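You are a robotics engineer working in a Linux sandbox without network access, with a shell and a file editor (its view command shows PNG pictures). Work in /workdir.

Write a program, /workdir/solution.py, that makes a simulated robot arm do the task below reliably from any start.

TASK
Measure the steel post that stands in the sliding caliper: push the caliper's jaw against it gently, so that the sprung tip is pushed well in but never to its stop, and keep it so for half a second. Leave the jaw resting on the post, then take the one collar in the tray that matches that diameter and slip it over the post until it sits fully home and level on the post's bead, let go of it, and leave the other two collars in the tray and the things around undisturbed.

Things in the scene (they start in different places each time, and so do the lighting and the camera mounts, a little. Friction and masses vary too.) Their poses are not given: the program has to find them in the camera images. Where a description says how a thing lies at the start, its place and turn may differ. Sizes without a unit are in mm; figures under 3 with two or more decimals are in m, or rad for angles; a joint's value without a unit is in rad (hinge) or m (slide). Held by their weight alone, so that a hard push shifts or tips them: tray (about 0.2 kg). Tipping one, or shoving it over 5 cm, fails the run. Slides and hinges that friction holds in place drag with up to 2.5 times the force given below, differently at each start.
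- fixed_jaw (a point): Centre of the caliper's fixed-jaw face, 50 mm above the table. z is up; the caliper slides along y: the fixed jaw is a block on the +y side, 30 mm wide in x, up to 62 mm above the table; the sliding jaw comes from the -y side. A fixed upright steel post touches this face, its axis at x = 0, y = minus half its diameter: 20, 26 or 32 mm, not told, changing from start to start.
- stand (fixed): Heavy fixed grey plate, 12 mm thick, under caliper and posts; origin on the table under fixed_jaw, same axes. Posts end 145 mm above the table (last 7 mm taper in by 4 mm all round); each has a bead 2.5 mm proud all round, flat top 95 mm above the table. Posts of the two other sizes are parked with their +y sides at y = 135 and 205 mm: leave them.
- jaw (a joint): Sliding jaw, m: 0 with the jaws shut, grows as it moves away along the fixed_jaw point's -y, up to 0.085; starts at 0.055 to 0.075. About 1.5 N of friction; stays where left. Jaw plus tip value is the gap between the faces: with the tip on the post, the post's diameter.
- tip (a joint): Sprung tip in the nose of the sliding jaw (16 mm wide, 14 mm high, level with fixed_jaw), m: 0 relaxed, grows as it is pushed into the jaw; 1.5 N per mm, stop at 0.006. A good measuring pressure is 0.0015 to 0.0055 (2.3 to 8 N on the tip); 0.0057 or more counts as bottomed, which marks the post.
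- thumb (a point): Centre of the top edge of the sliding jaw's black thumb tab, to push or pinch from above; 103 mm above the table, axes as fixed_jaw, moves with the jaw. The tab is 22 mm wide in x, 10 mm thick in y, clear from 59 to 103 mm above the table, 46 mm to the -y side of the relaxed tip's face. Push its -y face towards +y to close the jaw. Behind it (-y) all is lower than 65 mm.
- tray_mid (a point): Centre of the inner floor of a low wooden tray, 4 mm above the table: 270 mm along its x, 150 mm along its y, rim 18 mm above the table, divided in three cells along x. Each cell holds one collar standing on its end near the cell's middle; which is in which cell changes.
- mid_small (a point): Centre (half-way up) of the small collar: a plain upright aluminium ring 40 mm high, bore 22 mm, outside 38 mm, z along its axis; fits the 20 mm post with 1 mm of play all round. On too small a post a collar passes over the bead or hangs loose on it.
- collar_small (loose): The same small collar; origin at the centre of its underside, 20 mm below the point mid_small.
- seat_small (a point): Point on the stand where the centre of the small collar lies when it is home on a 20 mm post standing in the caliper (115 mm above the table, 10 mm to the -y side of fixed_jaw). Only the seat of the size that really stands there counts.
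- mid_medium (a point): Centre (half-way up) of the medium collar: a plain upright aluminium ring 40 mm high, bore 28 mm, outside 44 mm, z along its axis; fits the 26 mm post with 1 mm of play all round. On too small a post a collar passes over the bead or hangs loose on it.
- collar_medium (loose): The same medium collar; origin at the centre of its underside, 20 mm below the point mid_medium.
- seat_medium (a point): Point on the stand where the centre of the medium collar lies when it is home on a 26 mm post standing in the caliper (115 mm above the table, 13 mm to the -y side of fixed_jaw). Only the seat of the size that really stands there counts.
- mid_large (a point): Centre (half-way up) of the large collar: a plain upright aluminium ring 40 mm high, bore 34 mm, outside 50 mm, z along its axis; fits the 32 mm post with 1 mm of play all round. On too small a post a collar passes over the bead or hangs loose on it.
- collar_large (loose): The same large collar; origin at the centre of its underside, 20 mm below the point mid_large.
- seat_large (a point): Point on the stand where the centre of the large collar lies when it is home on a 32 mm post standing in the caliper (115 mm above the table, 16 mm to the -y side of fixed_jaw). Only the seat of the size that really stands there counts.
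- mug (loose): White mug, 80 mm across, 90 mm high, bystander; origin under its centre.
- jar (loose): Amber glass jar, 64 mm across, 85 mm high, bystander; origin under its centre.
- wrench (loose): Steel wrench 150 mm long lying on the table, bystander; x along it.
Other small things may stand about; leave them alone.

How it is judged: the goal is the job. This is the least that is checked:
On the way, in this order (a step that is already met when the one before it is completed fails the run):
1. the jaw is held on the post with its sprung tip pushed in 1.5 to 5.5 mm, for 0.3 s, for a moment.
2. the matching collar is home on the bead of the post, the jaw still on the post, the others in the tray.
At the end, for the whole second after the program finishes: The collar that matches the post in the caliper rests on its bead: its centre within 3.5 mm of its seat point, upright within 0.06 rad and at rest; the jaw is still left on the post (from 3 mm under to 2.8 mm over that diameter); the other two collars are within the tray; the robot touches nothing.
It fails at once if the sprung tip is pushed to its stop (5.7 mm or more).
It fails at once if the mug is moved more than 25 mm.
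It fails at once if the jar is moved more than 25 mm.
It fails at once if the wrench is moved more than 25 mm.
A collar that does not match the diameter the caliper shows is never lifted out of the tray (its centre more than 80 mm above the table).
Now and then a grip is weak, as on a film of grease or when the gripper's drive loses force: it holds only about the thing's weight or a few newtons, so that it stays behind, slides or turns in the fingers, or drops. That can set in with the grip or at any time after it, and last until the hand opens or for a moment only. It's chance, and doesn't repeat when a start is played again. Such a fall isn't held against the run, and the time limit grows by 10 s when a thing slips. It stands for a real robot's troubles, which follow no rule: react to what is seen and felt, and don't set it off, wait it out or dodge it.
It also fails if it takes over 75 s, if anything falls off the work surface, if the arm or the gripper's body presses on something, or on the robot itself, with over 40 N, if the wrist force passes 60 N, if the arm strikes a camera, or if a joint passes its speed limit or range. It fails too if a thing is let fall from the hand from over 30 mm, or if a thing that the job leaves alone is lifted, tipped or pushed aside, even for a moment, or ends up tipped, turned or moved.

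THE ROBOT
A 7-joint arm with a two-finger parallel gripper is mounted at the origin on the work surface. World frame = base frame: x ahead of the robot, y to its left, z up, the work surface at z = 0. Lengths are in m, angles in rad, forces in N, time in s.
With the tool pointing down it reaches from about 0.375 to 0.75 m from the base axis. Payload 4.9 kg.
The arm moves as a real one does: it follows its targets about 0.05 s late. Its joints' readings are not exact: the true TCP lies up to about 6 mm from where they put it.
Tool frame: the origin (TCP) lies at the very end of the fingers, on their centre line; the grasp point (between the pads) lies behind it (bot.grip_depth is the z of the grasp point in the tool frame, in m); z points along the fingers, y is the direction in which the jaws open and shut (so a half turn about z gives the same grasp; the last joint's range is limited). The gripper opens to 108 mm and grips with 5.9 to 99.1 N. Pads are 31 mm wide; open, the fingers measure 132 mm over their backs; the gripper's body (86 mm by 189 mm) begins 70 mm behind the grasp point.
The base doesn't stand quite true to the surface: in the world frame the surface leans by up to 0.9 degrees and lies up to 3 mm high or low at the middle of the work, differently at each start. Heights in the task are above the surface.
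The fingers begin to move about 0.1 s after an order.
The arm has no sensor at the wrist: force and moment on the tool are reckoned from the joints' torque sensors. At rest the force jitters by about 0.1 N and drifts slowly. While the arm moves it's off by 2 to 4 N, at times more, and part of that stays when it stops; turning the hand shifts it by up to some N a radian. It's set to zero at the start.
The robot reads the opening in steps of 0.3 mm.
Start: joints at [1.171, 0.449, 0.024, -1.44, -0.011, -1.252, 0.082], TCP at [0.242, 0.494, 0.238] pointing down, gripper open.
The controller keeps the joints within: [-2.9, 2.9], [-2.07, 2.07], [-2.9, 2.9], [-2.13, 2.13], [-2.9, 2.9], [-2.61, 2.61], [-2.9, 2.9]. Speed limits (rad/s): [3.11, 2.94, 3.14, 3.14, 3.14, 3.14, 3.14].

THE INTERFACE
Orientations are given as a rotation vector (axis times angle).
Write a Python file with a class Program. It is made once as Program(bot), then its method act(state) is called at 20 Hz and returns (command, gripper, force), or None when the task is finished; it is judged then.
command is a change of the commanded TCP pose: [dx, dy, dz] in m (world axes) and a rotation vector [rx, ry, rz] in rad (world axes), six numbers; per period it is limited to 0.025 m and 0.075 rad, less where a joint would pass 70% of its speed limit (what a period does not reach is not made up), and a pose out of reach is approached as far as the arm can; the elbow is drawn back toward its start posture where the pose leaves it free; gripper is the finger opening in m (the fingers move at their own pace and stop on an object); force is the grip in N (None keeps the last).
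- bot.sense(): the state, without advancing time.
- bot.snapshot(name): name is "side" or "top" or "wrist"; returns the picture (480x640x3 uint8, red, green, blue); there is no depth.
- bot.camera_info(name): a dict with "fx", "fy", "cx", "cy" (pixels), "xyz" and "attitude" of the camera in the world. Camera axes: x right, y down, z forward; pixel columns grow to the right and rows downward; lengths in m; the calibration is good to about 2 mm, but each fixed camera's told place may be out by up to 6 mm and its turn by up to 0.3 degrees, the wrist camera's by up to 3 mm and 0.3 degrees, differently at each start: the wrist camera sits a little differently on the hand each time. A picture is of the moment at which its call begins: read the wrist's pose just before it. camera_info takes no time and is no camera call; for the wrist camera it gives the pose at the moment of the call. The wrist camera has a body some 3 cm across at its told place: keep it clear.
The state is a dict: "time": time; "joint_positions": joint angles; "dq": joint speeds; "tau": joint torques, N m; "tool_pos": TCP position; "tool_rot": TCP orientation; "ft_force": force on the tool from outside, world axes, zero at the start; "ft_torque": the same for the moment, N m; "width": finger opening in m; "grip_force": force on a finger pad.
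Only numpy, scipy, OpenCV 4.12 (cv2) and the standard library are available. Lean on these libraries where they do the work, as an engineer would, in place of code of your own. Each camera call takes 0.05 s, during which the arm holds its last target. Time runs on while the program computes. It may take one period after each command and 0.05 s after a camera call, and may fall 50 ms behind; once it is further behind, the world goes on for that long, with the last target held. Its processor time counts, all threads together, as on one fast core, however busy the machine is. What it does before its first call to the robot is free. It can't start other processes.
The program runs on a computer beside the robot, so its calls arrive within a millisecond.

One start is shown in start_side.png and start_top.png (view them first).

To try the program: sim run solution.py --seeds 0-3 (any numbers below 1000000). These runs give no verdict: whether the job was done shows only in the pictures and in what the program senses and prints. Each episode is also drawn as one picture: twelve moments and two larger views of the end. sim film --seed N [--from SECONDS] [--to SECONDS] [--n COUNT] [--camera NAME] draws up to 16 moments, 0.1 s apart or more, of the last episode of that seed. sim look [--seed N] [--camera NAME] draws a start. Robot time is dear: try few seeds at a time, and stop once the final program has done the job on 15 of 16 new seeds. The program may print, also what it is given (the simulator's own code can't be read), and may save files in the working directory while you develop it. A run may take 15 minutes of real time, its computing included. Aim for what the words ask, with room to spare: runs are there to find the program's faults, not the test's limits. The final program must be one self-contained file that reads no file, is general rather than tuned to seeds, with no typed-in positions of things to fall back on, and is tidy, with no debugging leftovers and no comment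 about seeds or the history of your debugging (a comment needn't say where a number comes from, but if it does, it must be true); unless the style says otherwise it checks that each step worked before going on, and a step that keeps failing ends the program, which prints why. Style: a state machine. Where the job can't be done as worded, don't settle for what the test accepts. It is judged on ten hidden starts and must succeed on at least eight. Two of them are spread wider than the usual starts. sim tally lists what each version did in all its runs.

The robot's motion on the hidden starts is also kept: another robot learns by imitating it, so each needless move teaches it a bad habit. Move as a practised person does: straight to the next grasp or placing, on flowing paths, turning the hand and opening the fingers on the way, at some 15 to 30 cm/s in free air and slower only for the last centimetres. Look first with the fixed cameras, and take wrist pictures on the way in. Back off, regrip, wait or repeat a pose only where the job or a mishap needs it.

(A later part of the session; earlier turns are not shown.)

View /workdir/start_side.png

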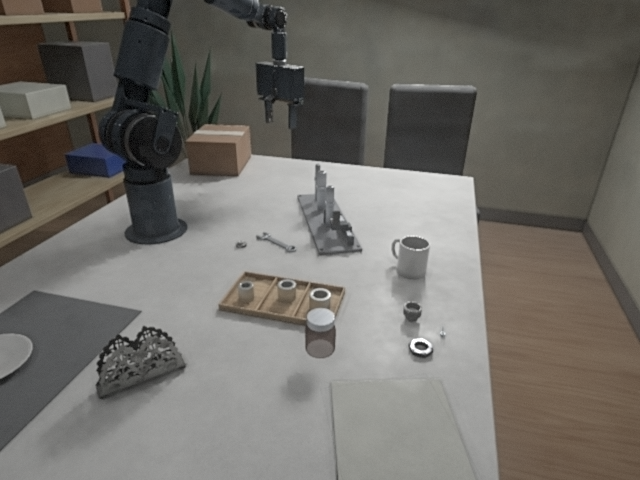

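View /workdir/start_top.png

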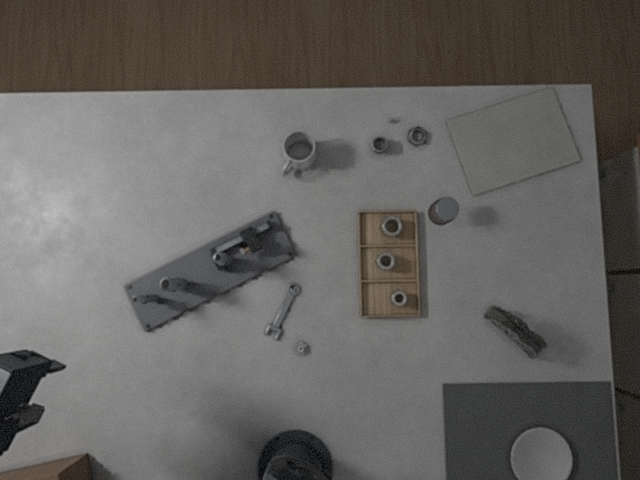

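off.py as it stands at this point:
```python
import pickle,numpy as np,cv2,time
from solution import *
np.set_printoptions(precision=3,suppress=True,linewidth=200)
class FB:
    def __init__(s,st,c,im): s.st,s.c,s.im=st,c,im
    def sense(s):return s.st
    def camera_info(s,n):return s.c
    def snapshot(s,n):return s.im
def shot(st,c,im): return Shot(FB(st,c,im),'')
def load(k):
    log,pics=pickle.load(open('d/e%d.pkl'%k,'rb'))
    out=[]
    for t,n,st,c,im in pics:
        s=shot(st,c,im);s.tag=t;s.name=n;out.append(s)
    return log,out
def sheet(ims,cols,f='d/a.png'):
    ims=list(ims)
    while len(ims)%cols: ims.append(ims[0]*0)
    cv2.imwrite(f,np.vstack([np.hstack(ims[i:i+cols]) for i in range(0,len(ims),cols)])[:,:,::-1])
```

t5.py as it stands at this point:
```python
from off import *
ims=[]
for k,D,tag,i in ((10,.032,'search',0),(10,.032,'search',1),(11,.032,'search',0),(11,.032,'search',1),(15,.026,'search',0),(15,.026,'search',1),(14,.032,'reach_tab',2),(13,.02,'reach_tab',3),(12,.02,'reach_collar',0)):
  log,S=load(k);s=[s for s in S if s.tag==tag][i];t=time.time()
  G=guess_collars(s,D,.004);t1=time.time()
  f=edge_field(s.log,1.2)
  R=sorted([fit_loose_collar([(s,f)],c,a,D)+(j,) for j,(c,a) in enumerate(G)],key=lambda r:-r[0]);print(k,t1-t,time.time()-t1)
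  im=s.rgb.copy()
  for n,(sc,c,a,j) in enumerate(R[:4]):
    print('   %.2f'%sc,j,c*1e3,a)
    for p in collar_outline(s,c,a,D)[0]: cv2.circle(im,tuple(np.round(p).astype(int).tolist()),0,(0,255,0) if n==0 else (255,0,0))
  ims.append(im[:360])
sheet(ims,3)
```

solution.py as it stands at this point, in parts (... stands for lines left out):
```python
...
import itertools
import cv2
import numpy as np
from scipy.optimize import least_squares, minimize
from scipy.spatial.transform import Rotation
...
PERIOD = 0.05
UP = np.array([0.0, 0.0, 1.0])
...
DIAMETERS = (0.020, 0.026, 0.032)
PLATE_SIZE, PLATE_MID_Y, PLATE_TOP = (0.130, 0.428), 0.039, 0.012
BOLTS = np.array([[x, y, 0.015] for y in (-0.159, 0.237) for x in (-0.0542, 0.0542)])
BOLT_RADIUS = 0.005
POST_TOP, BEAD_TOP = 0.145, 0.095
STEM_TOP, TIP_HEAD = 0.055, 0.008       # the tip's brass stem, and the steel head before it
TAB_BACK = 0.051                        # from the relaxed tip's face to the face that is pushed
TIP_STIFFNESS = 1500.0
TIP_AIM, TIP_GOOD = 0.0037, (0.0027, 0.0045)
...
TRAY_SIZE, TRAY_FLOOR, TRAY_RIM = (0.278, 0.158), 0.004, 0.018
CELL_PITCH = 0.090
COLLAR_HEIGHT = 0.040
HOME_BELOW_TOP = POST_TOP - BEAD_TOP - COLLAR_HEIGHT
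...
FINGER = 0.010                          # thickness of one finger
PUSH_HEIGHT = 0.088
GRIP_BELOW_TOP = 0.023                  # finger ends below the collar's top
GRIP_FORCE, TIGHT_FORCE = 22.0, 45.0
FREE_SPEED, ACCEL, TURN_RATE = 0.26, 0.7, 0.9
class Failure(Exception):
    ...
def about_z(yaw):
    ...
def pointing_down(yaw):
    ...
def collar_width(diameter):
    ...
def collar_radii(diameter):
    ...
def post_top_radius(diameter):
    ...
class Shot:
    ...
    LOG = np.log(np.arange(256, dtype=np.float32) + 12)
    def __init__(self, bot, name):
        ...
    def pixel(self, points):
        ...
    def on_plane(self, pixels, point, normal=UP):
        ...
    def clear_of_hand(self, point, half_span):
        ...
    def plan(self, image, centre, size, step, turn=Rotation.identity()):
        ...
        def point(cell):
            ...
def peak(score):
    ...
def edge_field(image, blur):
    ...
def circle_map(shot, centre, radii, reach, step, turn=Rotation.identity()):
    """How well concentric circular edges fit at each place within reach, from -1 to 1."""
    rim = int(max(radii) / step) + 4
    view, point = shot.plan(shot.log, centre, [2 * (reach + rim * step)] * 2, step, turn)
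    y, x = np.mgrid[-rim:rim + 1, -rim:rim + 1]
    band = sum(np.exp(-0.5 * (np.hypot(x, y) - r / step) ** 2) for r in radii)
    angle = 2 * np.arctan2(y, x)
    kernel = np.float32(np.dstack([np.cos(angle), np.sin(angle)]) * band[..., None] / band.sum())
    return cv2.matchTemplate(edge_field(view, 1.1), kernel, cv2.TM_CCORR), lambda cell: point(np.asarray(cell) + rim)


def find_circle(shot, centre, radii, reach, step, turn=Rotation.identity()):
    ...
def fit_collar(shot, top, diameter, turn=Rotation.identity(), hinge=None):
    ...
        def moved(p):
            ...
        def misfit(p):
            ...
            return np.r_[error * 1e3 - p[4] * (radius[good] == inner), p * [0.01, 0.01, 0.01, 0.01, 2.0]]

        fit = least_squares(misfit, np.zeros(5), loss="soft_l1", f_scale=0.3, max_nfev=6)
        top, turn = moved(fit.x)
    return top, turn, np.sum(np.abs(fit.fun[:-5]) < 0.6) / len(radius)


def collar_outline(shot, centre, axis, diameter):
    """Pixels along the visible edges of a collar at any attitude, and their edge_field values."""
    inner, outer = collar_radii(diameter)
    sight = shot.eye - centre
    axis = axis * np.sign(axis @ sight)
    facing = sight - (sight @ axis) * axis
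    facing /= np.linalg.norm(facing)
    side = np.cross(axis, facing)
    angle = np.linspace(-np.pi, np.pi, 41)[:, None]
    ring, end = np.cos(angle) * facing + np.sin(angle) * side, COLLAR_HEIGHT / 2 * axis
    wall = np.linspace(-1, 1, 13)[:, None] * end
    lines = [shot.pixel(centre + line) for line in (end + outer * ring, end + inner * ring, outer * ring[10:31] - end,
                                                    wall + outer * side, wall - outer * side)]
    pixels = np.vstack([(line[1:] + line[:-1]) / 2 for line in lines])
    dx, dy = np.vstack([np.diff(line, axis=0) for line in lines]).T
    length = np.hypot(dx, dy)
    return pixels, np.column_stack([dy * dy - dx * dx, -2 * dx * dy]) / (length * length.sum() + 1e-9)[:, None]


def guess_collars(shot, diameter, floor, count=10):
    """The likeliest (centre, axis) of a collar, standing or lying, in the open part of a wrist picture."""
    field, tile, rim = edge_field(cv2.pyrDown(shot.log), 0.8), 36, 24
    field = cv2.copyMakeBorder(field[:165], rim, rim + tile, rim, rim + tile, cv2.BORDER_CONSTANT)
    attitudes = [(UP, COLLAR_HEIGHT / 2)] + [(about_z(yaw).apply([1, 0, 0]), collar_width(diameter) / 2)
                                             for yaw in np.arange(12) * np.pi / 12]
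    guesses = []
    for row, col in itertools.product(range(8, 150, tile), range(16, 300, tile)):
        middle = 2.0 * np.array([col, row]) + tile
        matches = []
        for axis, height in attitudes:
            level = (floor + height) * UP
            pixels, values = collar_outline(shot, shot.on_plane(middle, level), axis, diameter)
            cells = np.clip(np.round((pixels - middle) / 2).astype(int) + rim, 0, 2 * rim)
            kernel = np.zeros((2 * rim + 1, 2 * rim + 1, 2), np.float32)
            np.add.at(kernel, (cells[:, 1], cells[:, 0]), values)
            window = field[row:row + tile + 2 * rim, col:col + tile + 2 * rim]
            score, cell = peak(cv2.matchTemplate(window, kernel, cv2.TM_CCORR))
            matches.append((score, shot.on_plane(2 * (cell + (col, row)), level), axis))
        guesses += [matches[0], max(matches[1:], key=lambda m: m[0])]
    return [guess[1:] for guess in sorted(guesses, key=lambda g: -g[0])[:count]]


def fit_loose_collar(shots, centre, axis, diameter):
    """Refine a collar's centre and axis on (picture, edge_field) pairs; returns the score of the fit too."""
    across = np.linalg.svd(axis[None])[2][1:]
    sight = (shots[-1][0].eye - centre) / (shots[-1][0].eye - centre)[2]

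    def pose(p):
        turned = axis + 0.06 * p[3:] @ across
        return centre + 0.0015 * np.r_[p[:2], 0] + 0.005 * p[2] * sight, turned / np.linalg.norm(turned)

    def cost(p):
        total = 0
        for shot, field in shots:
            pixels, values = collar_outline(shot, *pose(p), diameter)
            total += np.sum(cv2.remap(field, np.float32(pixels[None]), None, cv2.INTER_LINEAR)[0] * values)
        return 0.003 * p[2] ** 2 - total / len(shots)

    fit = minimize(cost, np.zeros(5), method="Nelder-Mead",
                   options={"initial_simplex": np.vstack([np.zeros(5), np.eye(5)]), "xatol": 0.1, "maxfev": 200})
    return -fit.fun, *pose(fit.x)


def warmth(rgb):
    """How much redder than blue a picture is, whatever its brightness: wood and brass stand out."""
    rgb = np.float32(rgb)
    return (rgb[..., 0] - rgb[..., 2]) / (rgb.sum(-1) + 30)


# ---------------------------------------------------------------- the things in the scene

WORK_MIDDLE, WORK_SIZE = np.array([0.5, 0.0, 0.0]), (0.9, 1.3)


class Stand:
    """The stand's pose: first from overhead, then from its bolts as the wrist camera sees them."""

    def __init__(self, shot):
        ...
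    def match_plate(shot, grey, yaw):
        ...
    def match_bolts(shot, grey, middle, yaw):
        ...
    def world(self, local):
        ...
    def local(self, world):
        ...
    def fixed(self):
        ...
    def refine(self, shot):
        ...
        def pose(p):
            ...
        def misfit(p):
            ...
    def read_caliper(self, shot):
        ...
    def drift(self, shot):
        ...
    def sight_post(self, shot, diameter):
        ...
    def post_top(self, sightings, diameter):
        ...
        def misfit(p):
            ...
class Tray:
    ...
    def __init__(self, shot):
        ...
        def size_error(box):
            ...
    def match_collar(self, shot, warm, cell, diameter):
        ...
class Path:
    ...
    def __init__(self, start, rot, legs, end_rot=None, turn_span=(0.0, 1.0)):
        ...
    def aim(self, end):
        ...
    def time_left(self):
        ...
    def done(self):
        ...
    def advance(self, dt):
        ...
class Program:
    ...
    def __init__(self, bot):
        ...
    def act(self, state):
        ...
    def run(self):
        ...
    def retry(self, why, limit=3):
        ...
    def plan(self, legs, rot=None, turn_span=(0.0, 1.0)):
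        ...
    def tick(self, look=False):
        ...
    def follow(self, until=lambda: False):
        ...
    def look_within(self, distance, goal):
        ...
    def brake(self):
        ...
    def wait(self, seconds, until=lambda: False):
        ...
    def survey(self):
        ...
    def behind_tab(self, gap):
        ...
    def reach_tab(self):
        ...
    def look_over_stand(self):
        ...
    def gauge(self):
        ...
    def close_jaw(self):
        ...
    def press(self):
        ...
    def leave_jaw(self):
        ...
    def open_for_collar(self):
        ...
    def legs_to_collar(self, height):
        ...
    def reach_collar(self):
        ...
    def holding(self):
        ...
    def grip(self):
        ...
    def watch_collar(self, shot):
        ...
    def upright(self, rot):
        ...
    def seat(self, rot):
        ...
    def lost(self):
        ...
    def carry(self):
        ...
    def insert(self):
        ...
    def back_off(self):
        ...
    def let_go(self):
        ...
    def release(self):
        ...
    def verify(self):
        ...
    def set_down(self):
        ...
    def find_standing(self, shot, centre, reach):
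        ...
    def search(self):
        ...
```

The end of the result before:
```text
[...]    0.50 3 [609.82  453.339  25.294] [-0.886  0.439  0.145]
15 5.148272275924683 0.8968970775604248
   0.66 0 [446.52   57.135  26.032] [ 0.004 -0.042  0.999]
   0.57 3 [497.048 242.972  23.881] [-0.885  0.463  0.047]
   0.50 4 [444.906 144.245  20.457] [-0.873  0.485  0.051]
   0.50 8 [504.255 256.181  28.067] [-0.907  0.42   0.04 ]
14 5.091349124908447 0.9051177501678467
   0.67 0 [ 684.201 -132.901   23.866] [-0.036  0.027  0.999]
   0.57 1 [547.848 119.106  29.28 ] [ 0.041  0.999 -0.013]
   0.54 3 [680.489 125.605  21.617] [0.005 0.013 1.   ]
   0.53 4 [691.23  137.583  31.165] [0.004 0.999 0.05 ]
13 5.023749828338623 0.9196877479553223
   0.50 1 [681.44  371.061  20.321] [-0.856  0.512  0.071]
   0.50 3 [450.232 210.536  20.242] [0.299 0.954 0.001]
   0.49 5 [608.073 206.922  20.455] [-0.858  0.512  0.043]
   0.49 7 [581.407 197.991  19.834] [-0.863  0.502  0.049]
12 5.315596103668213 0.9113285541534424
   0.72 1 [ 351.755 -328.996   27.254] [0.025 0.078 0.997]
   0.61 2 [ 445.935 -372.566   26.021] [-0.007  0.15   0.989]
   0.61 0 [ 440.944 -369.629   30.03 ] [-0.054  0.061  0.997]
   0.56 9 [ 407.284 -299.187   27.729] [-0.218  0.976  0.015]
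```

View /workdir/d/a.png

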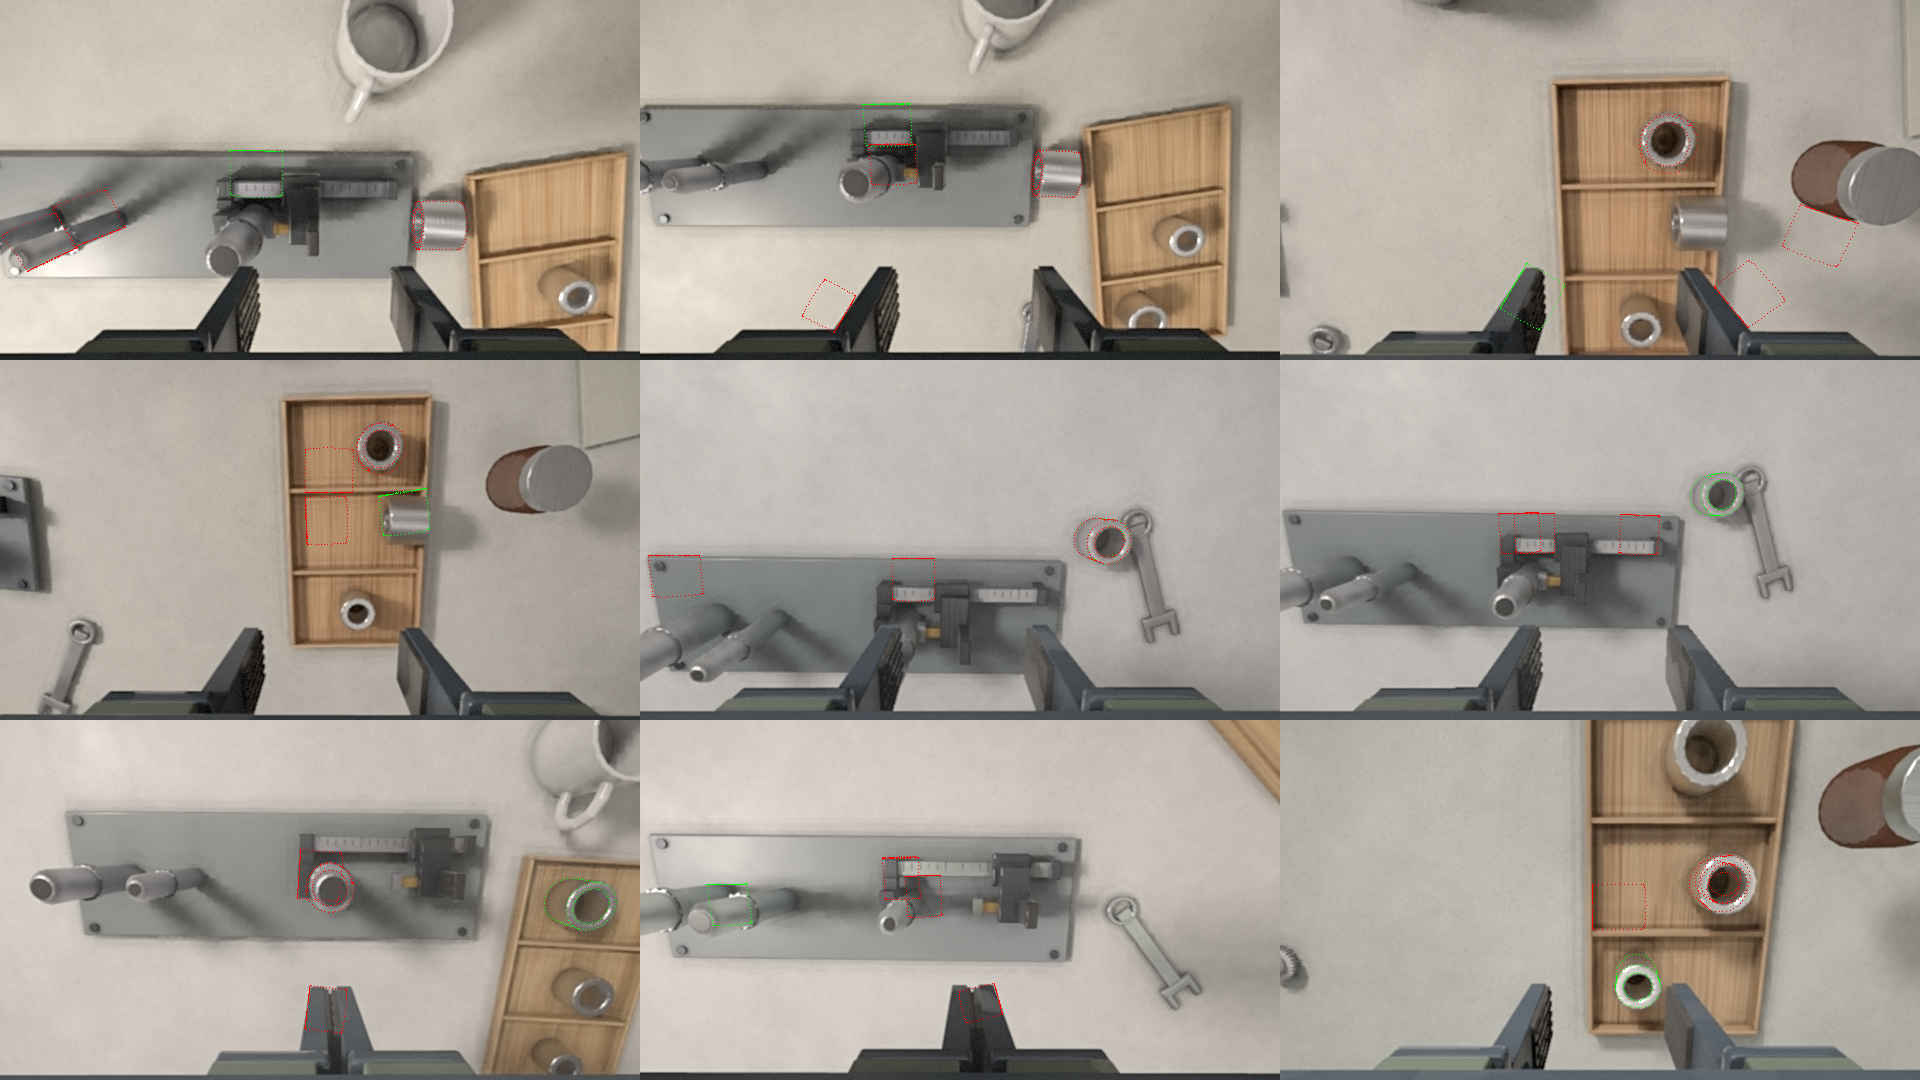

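```bash
cd /workdir; python3 - <<'E'
s=open('solution.py').read()
def rep(a,b):
    global s
    assert a in s,a
    s=s.replace(a,b)
rep('''    angle = 2 * np.arctan2(y, x)
    kernel = np.float32(np.dstack([np.cos(angle), np.sin(angle)]) * band[..., None] / band.sum())
    return cv2.matchTemplate(edge_field(view, 1.1), kernel, cv2.TM_CCORR), lambda cell: point(np.asarray(cell) + rim)
''','''    score = sum(cv2.matchTemplate(part, np.float32(wave(2 * np.arctan2(y, x)) * band / band.sum()), cv2.TM_CCORR)
                for part, wave in zip(cv2.split(edge_field(view, 1.1)), (np.cos, np.sin)))
    return score, lambda cell: point(np.asarray(cell) + rim)
''')
a=s.index("def collar_outline");b=s.index("def warmth(rgb)")
s=s[:a]+'''def collar_outline(shot, centre, axis, diameter):
    """Pixels along a collar's edges and the streaks of light on its wall, with their weighted edge_field values."""
    inner, outer = collar_radii(diameter)
    sight = shot.eye - centre
    axis = axis * np.sign(axis @ sight)
    facing = sight - (sight @ axis) * axis
    facing /= np.linalg.norm(facing)
    angle = np.linspace(-np.pi, np.pi, 41)[:, None]
    ring, end = np.cos(angle) * facing + np.sin(angle) * np.cross(axis, facing), COLLAR_HEIGHT / 2 * axis
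    wall = np.linspace(-1, 1, 11)[:, None] * end
    curves = [(end + outer * ring, 1), (end + inner * ring, 0.7), (outer * ring[10:31] - end, 1.5)]
    curves += [(wall + outer * ring[i], 1.5 if i in (10, 30) else 0.4) for i in (10, 14, 16, 18, 20, 22, 24, 26, 30)]
    lines = [shot.pixel(centre + curve) for curve, _ in curves]
    dx, dy = np.vstack([np.diff(line, axis=0) for line in lines]).T
    weight = np.concatenate([np.full(len(curve) - 1, w) for curve, w in curves]) * np.hypot(dx, dy)
    values = np.column_stack([dy * dy - dx * dx, -2 * dx * dy]) / (dx * dx + dy * dy + 1e-9)[:, None]
    return np.vstack([(line[1:] + line[:-1]) / 2 for line in lines]), values * (weight / weight.sum())[:, None]


def find_loose_collar(shots, place, diameter):
    """Score, centre and axis of a collar that stands, leans or lies near a place on the table."""
    def match(field, pixels, values):
        return np.sum(cv2.remap(field, np.float32(pixels), None, cv2.INTER_LINEAR) * values, axis=(1, 2))

    rough, fine = ([edge_field(shot.log, blur) for shot in shots] for blur in (2.0, 1.2))
    grid = np.array(list(itertools.product(np.arange(-0.03, 0.031, 0.003), repeat=2))) @ np.eye(2, 3)
    axes = [UP] + [Rotation.from_euler("yz", [lean, yaw], degrees=True).apply(UP)
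                   for lean, turn in ((25, 360), (70, 360), (90, 180)) for yaw in range(0, turn, 20)]
    guesses = []
    for axis in axes:
        lowest = COLLAR_HEIGHT / 2 * axis[2] + collar_width(diameter) / 2 * np.hypot(*axis[:2])
        centre, scores = place + lowest * UP, 0
        for shot, field in zip(shots, rough):
            pixels, values = collar_outline(shot, centre, axis, diameter)
            scores += match(field, pixels + (shot.pixel(centre + grid) - shot.pixel(centre))[:, None], values)
        guesses.append((scores.max(), centre + grid[scores.argmax()], axis))

    def refine(centre, axis):
        across = np.linalg.svd(axis[None])[2][1:]

        def pose(p):
            turned = axis + 0.08 * p[3:] @ across
            return centre + p[:3] * [0.0015, 0.0015, 0.004], turned / np.linalg.norm(turned)

        def cost(p):
            outlines = (collar_outline(shot, *pose(p), diameter) for shot in shots)
            return -np.mean([match(field, pixels[None], values) for field, (pixels, values) in zip(fine, outlines)])

        fit = minimize(cost, np.zeros(5), method="Nelder-Mead",
                       options={"initial_simplex": np.eye(6, 5, -1), "xatol": 0.1, "fatol": 0.002, "maxfev": 150})
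        return -fit.fun, *pose(fit.x)

    return max((refine(*guess[1:]) for guess in sorted(guesses, key=lambda g: -g[0])[:4]), key=lambda fit: fit[0])


def fresh_spots(before, after, count=3):
    """The places on the table where an overhead picture has gained the most detail since an earlier one."""
    step = 0.003
    old, new = (cv2.GaussianBlur(shot.plan(shot.log, WORK_MIDDLE + 0.025 * UP, WORK_SIZE, step)[0], (0, 0), 0.8)
                for shot in (before, after))
    _, point = after.plan(after.log, WORK_MIDDLE + 0.025 * UP, WORK_SIZE, step)
    change = new - old
    change = np.linalg.norm(change - cv2.GaussianBlur(change, (0, 0), 10), axis=2)
    score = cv2.GaussianBlur(np.minimum(change, 0.3), (0, 0), 4)
    spots = []
    for _ in range(count):
        best, cell = peak(score)
        spots.append((best, point(cell)))
        cv2.circle(score, np.round(cell).astype(int).tolist(), 14, 0.0, -1)
    return spots, change


'''+s[b:]
open('solution.py','w').write(s)
E
cat > t5.py <<'E'
from off import *
ims=[];ch=[]
for k,D,P in ((10,.032,(.614,-.051)),(11,.032,(.58,-.29)),(15,.026,(.447,.056))):
  log,S=load(k);W=[s for s in S if s.tag=='search' and s.name=='wrist'];T=[s for s in S if s.name=='top']
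  sp,c=fresh_spots(*T,6);print(sp);ch.append(cv2.resize(np.uint8(np.clip(c*600,0,255)),(640,720))[...,None].repeat(3,2))
  for off in ((0,0),(.015,.015),(-.015,.015)):
   t=time.time();r=find_loose_collar(W,np.r_[np.add(P,off),.004],D);print(k,r,time.time()-t)
  for s in W:
    im=s.rgb.copy()
    for p in collar_outline(s,r[1],r[2],D)[0]: cv2.circle(im,tuple(np.round(p).astype(int).tolist()),0,(0,255,0))
    u=s.pixel(r[1]).astype(int);ims.append(cv2.resize(im[u[1]-50:u[1]+50,u[0]-50:u[0]+50],(320,320)))
  print('neg',[round(find_loose_collar(W,np.r_[np.add(P,o),.004],D)[0],2) for o in ((0,.1),(-.07,0),(0,-.08),(0.03,.15))])
cv2.imwrite('d/a.png',np.vstack([np.hstack(ims),np.hstack(ch)])[:,:,::-1])
t=time.time();find_circle(s,r[1],collar_radii(D),.024,.001);print(time.time()-t)
E
python3 t5.py
```

View /workdir/d/a.png

```text
[(0.2992863953113556, array([0.635, 0.384, 0.025])), (0.29912441968917847, array([0.251, 0.648, 0.025])), (0.2980930805206299, array([0.053, 0.549, 0.025])), (0.2978088855743408, array([0.617, 0.216, 0.025])), (0.2967609763145447, array([0.728, 0.414, 0.025])), (0.2954949140548706, array([0.632, 0.339, 0.025]))]
10 (np.float64(0.5479362895629845), array([ 0.614, -0.051,  0.025]), array([0.321, 0.946, 0.048])) 0.9761979579925537
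10 (np.float64(0.5501878134241783), array([ 0.615, -0.05 ,  0.029]), array([0.322, 0.946, 0.046])) 0.8022723197937012
10 (np.float64(0.5469317377876357), array([ 0.616, -0.049,  0.03 ]), array([0.329, 0.943, 0.052])) 1.0942282676696777
neg [np.float64(0.3), np.float64(0.29), np.float64(0.33), np.float64(0.3)]
[(0.29954782128334045, array([ 0.626, -0.114,  0.025])), (0.29926392436027527, array([0.254, 0.648, 0.025])), (0.29920312762260437, array([ 0.701, -0.135,  0.025])), (0.29696333408355713, array([ 0.098, -0.078,  0.025])), (0.2968541085720062, array([0.149, 0.279, 0.025])), (0.29551857709884644, array([ 0.053, -0.039,  0.025]))]
11 (np.float64(0.44092242197086867), array([ 0.592, -0.304,  0.015]), array([ 0.139, -0.941,  0.309])) 1.049450397491455
11 (np.float64(0.44092242197086867), array([ 0.592, -0.304,  0.015]), array([ 0.139, -0.941,  0.309])) 0.9965927600860596
11 (np.float64(0.44092242197086867), array([ 0.592, -0.304,  0.015]), array([ 0.139, -0.941,  0.309])) 0.9043114185333252
neg [np.float64(0.38), np.float64(0.43), np.float64(0.25), np.float64(0.17)]
[(0.2976168990135193, array([0.338, 0.453, 0.025])), (0.29509878158569336, array([0.416, 0.276, 0.025])), (0.2947889566421509, array([0.323, 0.501, 0.025])), (0.29384440183639526, array([0.431, 0.429, 0.025])), (0.2934940457344055, array([0.368, 0.495, 0.025])), (0.2933264374732971, array([0.377, 0.399, 0.025]))]
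15 (np.float64(0.5655619778271086), array([0.444, 0.052, 0.029]), array([0.201, 0.312, 0.929])) 1.0095455646514893
15 (np.float64(0.5880889873989331), array([0.443, 0.05 , 0.023]), array([0.196, 0.276, 0.941])) 0.8350608348846436
15 (np.float64(0.5655619778271087), array([0.444, 0.052, 0.029]), array([0.201, 0.312, 0.929])) 0.8646106719970703
neg [np.float64(0.31), np.float64(0.21), np.float64(0.14), np.float64(0.32)]
0.013088226318359375
```

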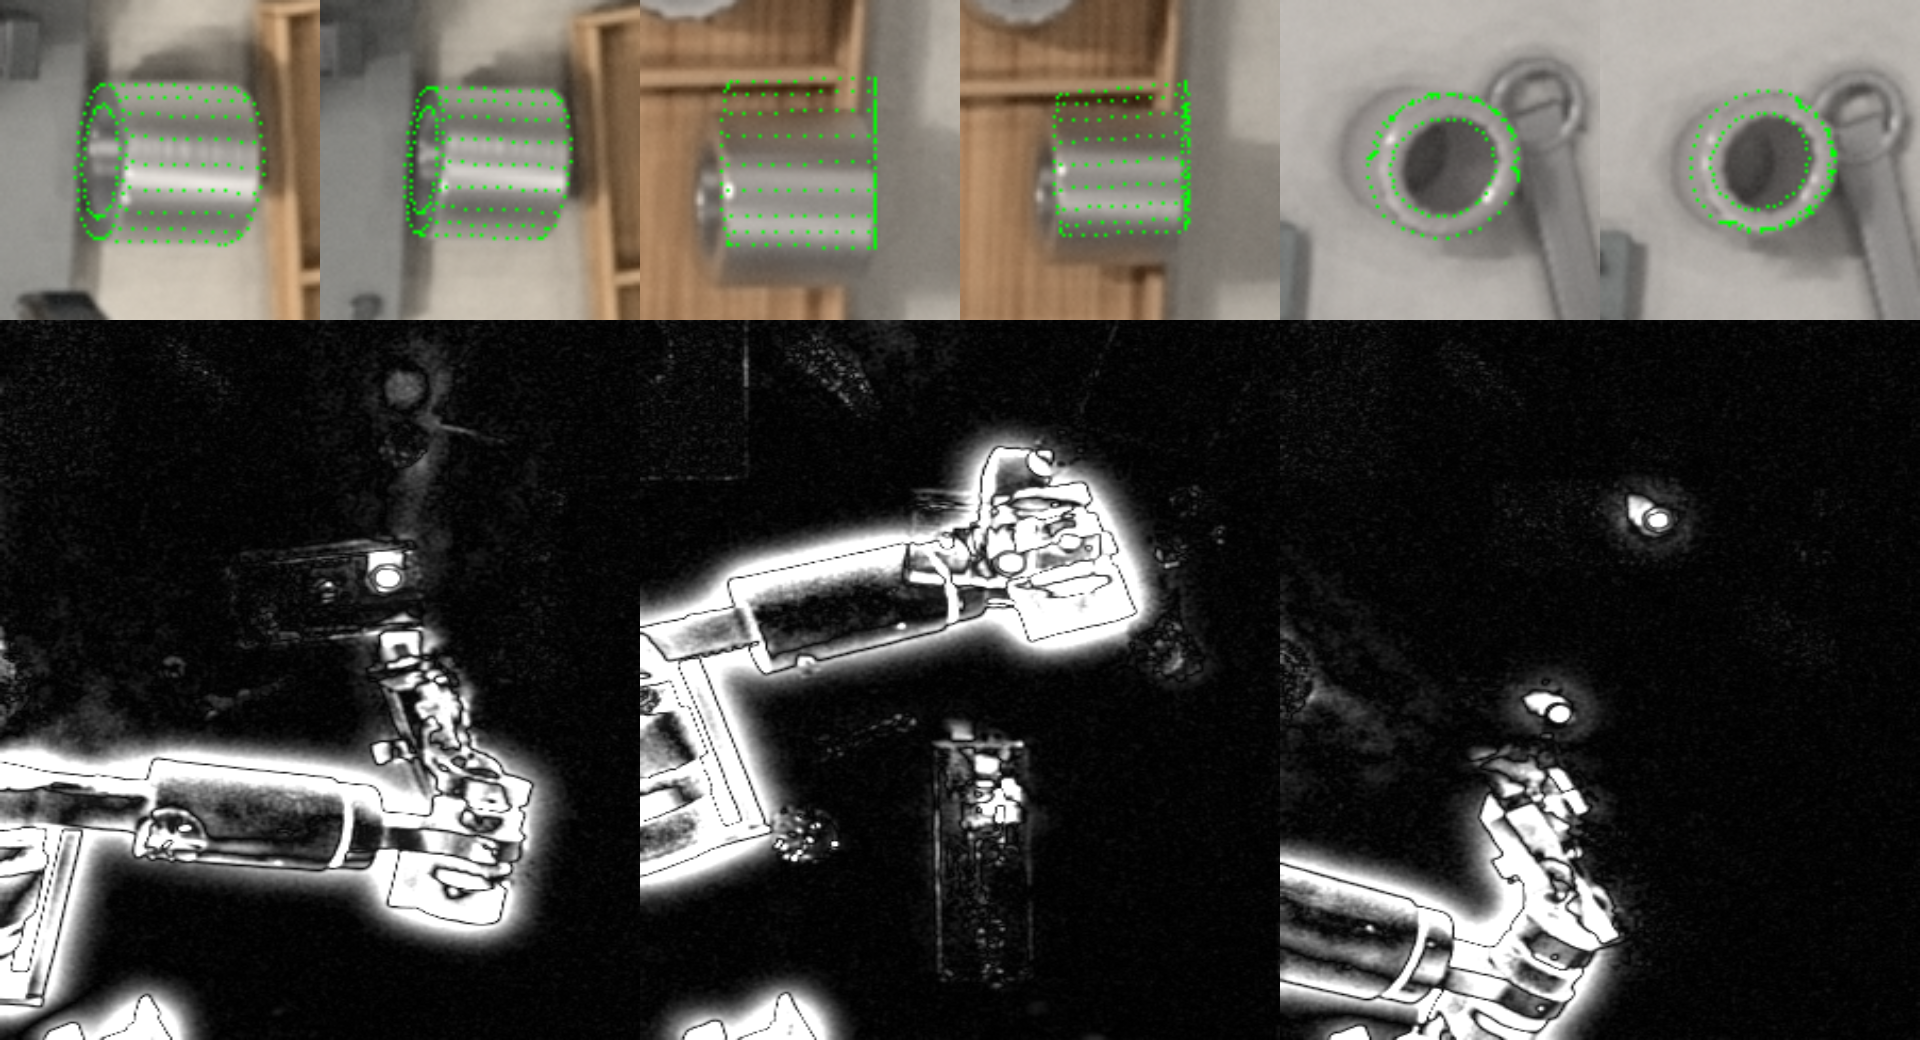

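```bash
cd /workdir; python3 - <<'E'
s=open('solution.py').read()
def rep(a,b):
    global s
    assert a in s,a
    s=s.replace(a,b)
a=s.index("def collar_outline");b=s.index("def warmth(rgb)")
s=s[:a]+'''def collar_outline(shot, centre, axis, diameter):
    """Pixels along a collar's edges and along the streaks of light on its wall, and what to look for at each.

    The columns weigh the two edge_field values and, on the wall, how much the picture looks like wood.
    """
    inner, outer = collar_radii(diameter)
    sight = shot.eye - centre
    axis = axis * np.sign(axis @ sight)
    facing = sight - (sight @ axis) * axis
    facing /= np.linalg.norm(facing)
    angle = np.linspace(-np.pi, np.pi, 41)[:, None]
    ring, end = np.cos(angle) * facing + np.sin(angle) * np.cross(axis, facing), COLLAR_HEIGHT / 2 * axis
    wall = np.linspace(-1, 1, 11)[:, None] * end
    curves = [(end + outer * ring, 1, 0), (end + inner * ring, 0.7, 0), (outer * ring[10:31] - end, 1.5, 0)]
    curves += [(wall + outer * ring[i], 1.5, 0) for i in (10, 30)]
    curves += [(wall + outer * ring[i], 0.4, -2) for i in range(14, 27, 2)]
    lines = [shot.pixel(centre + curve[0]) for curve in curves]
    dx, dy = np.vstack([np.diff(line, axis=0) for line in lines]).T
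    weight, wood = np.vstack([np.tile(curve[1:], (len(curve[0]) - 1, 1)) for curve in curves]).T
    length = np.hypot(dx, dy) + 1e-6
    values = np.column_stack([(dy * dy - dx * dx) / length, -2 * dx * dy / length, wood * length])
    return np.vstack([(line[1:] + line[:-1]) / 2 for line in lines]), values * weight[:, None] / (weight @ length)


def find_fallen_collar(shots, place, diameter):
    """Score, centre and axis of a collar that lies or leans near a place on the table."""
    def match(field, pixels, values):
        return np.sum(cv2.remap(field, np.float32(pixels), None, cv2.INTER_LINEAR) * values, axis=(1, 2))

    rough, fine = ([np.dstack([edge_field(shot.log, blur), np.clip(warmth(shot.rgb) * 8 - 0.3, 0, 1)])
                    for shot in shots] for blur in (2.0, 1.2))
    grid = np.array(list(itertools.product(*[np.arange(-0.027, 0.028, 0.003)] * 2, (0, PLATE_TOP + 0.002))))
    guesses = []
    for lean, turn in ((30, 360), (70, 360), (90, 180)):
        for yaw in range(0, turn, 20):
            axis = Rotation.from_euler("yz", [lean, yaw], degrees=True).apply(UP)
            lowest = COLLAR_HEIGHT / 2 * axis[2] + collar_width(diameter) / 2 * np.hypot(*axis[:2])
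            centre, scores = place + lowest * UP, 0
            for shot, field in zip(shots, rough):
                pixels, values = collar_outline(shot, centre, axis, diameter)
                scores += match(field, pixels + (shot.pixel(centre + grid) - shot.pixel(centre))[:, None], values)
            guesses.append((scores.max(), centre + grid[scores.argmax()], axis))

    def refine(centre, axis):
        across = np.linalg.svd(axis[None])[2][1:]

        def pose(p):
            turned = axis + 0.08 * p[3:] @ across
            return centre + p[:3] * [0.0015, 0.0015, 0.004], turned / np.linalg.norm(turned)

        def cost(p):
            outlines = (collar_outline(shot, *pose(p), diameter) for shot in shots)
            return -np.mean([match(field, pixels[None], values) for field, (pixels, values) in zip(fine, outlines)])

        fit = minimize(cost, np.zeros(5), method="Nelder-Mead",
                       options={"initial_simplex": np.eye(6, 5, -1), "xatol": 0.1, "fatol": 0.002, "maxfev": 150})
        return -fit.fun, *pose(fit.x)

    return max((refine(*guess[1:]) for guess in sorted(guesses, key=lambda g: -g[0])[:4]), key=lambda fit: fit[0])


def changed_spots(before, after):
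    """Collar-sized places on the table where two overhead pictures differ, the plainest first."""
    step = 0.003
    (old, _), (new, point) = (shot.plan(shot.log, WORK_MIDDLE + 0.025 * UP, WORK_SIZE, step)
                              for shot in (before, after))
    change = cv2.GaussianBlur(new - old, (0, 0), 0.8)
    change = np.linalg.norm(change - cv2.GaussianBlur(change, (0, 0), 12), axis=2)
    score = cv2.GaussianBlur(np.minimum(change, 0.3), (0, 0), 4)
    spots = []
    while len(spots) < 12 and score.max() > 0.06:
        _, cell = peak(score)
        spots.append(point(cell))
        cv2.circle(score, np.round(cell).astype(int).tolist(), 15, 0.0, -1)
    return spots


'''+s[b:]
open('solution.py','w').write(s)
E
sed -i 's/find_loose_collar/find_fallen_collar/g; /fresh_spots/d; s/np.vstack(\[np.hstack(ims),np.hstack(ch)\])/np.hstack(ims)/' t5.py; python3 t5.py
```

View /workdir/d/a.png

```text
10 (np.float64(0.5477338858082018), array([ 0.614, -0.051,  0.025]), array([0.321, 0.946, 0.048])) 1.1639959812164307
10 (np.float64(0.5497172559663537), array([ 0.615, -0.05 ,  0.029]), array([0.322, 0.946, 0.046])) 1.4158740043640137
10 (np.float64(0.5464374833572474), array([ 0.616, -0.049,  0.03 ]), array([0.33 , 0.942, 0.054])) 1.2493236064910889
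neg [np.float64(0.3), np.float64(0.29), np.float64(0.24), np.float64(0.26)]
11 (np.float64(0.2977596302458322), array([ 0.59 , -0.293,  0.026]), array([-0.212,  0.975,  0.06 ])) 2.213542938232422
11 (np.float64(0.35141047270724135), array([ 0.583, -0.295,  0.025]), array([-0.083,  0.996,  0.01 ])) 1.9516401290893555
11 (np.float64(0.3518194131126476), array([ 0.583, -0.295,  0.027]), array([-0.078,  0.997,  0.017])) 2.125701904296875
neg [np.float64(0.22), np.float64(0.51), np.float64(0.25), np.float64(0.17)]
15 (np.float64(0.5032376366002808), array([0.446, 0.056, 0.036]), array([0.298, 0.33 , 0.896])) 1.7078118324279785
15 (np.float64(0.5022329849670915), array([0.447, 0.056, 0.037]), array([0.283, 0.324, 0.903])) 1.3021016120910645
15 (np.float64(0.5963388581284969), array([0.442, 0.049, 0.019]), array([0.196, 0.305, 0.932])) 1.1965835094451904
neg [np.float64(0.3), np.float64(0.21), np.float64(0.12), np.float64(0.32)]
0.012144327163696289
```

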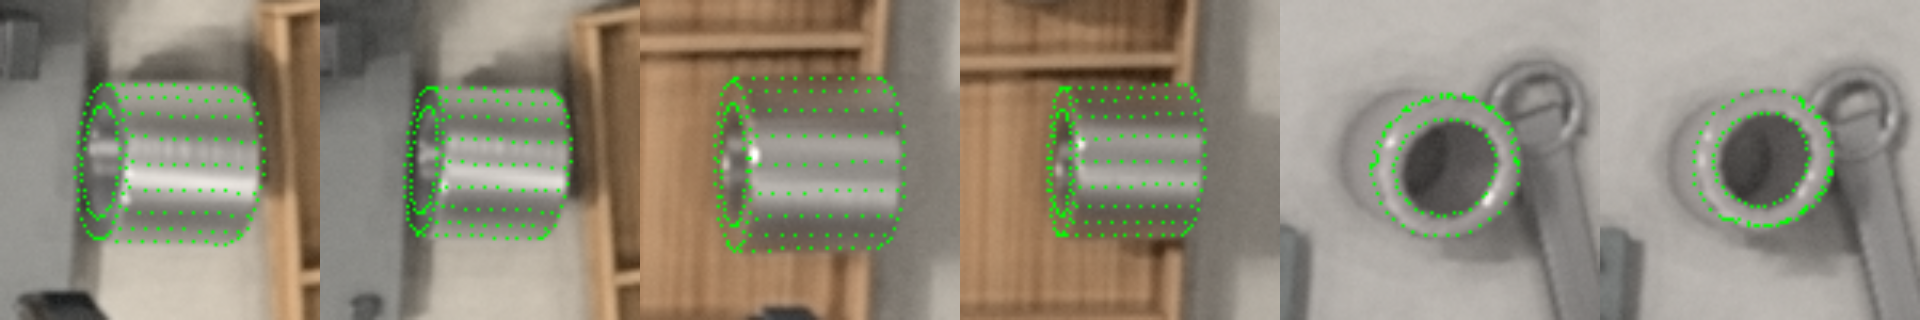

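```bash
cd /workdir; (cat exlib.py; cat <<'E'
class Program(Base):
    def run(s):
        np.set_printoptions(precision=1,suppress=True)
        for p in ([.4,.1,.21],[.3,.08,.21],[.42,.1,.21],[.72,.3,.22],[.76,.32,.22],[.6,.25,.22]):
            yield from s.move(p,down(.2),v=.3); yield from s.wait(.4)
            print(np.array(p)*1e3,s.st['tool_pos']*1e3,np.hypot(*s.st['tool_pos'][:2]),np.degrees((Rot.from_rotvec(s.st['tool_rot'])*s.r.inv()).as_rotvec()),s.st['joint_positions'].round(2).tolist())
E
) > ex2.py; sim run ex2.py --seeds 0; cat > t6.py <<'E'
from off import *
for k in (9,12,14):
  log,S=load(k);P=np.array([p for t,s,p in log]);A=np.array([s['tool_pos'] for t,s,p in log]);T=np.array([s['time'] for t,s,p in log])
  out=[]
  for i in range(4,len(P)):
    tr=P[i-4:i];q=np.vstack([np.linspace(a,b,20) for a,b in zip(tr,tr[1:])])
    out.append((np.linalg.norm(q-A[i],axis=1).min()*1e3,np.linalg.norm(tr[-1]-tr[0])*1e3))
  o=np.array(out);print([(lo,o[(o[:,1]>=lo)&(o[:,1]<hi),0].max().round(1)) for lo,hi in ((0,1),(1,5),(5,15),(15,30),(30,99))])
v=np.linalg.norm(np.diff(A,axis=0),axis=1)/np.diff(T);print(' '.join('%d'%(x*100) for x in v))
E
python3 t6.py
```

```text
seed 0: ran (9.8 s)
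  peaks (forces smoothed over 0.04 s; joint_speed as a share of its limit): {'wrist_N': 4.8, 'joint_speed': 0.79}
  printed:
    [400. 100. 210.] [400.1 100.6 210.2] 0.4125323257291861 [ 0. -0.  0.] [0.59, 0.27, -0.3, -1.82, 0.09, -1.06, 0.05]
    [300.  80. 210.] [300.4  79.7 209.2] 0.31076564799704964 [-0.1  0.1 -0.1] [0.71, 0.06, -0.33, -2.07, 0.02, -1.02, 0.18]
    [420. 100. 210.] [419.9 100.6 210.7] 0.43180646199890677 [ 0.  -0.1  0. ] [0.53, 0.3, -0.25, -1.78, 0.08, -1.07, 0.05]
    [720. 300. 220.] [719.5 298.7 220.5] 0.7790581714369232 [-0.  -0.1 -0. ] [0.39, 1.1, 0.48, -0.21, -0.45, -1.85, 0.29]
    [760. 320. 220.] [721.3 298.5 201.8] 0.780634680467392 [-0.9  1.7  0.4] [0.27, 1.1, 1.06, -0.32, -0.95, -1.91, 0.35]
    [600. 250. 220.] [561.1 229.2 200.5] 0.6061012367413859 [-0.8  1.9  0.4] [0.13, 0.56, 0.52, -1.39, -0.27, -1.3, 0.46]
    saved 16
seed 0 drawn, picture: /workdir/pics/film_29_0.png
1 run
[(0, np.float64(1.0)), (1, np.float64(1.1)), (5, np.float64(1.5)), (15, np.float64(2.3)), (30, np.float64(3.7))]
[(0, np.float64(1.0)), (1, np.float64(2.1)), (5, np.float64(2.0)), (15, np.float64(3.3)), (30, np.float64(3.7))]
[(0, np.float64(1.2)), (1, np.float64(1.3)), (5, np.float64(1.5)), (15, np.float64(2.5)), (30, np.float64(3.9))]
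0 2 5 7 11 16 20 23 26 27 27 26 26 25 26 26 26 25 25 25 25 25 26 25 25 25 26 25 26 25 26 25 26 26 26 26 24 24 30 30 25 27 36 29 23 29 25 22 25 21 17 9 4 6 9 14 18 19 20 20 19 16 12 9 8 8 6 3 0 1 4 4 3 4 4 4 4 4 4 3 2 0 0 0 1 1 1 1 1 0 0 0 0 0 0 0 0 0 0 0 0 0 0 0 0 0 1 3 7 7 9 10 12 15 17 17 15 14 15 17 20 24 26 27 27 26 25 22 21 18 20 26 24 21 20 16 10 7 6 6 7 8 8 7 5 1 0 0 0 0 0 0 0 1 4 9 12 18 22 26 26 23 27 26 26 22 19 23 25 27 26 23 28 28 27 25 21 27 27 26 21 11 12 12 13 12 7 6 4 2 1 1 1 2 2 2 2 2 2 2 2 4 5 6 6 5 6 6 6 5 5 4 2 0 0 0 0 1 1 1 1 1 1 1 0 0 0 0 0 0 0 1 3 8 12 16 19 21 19 16 11 7 3 0
```

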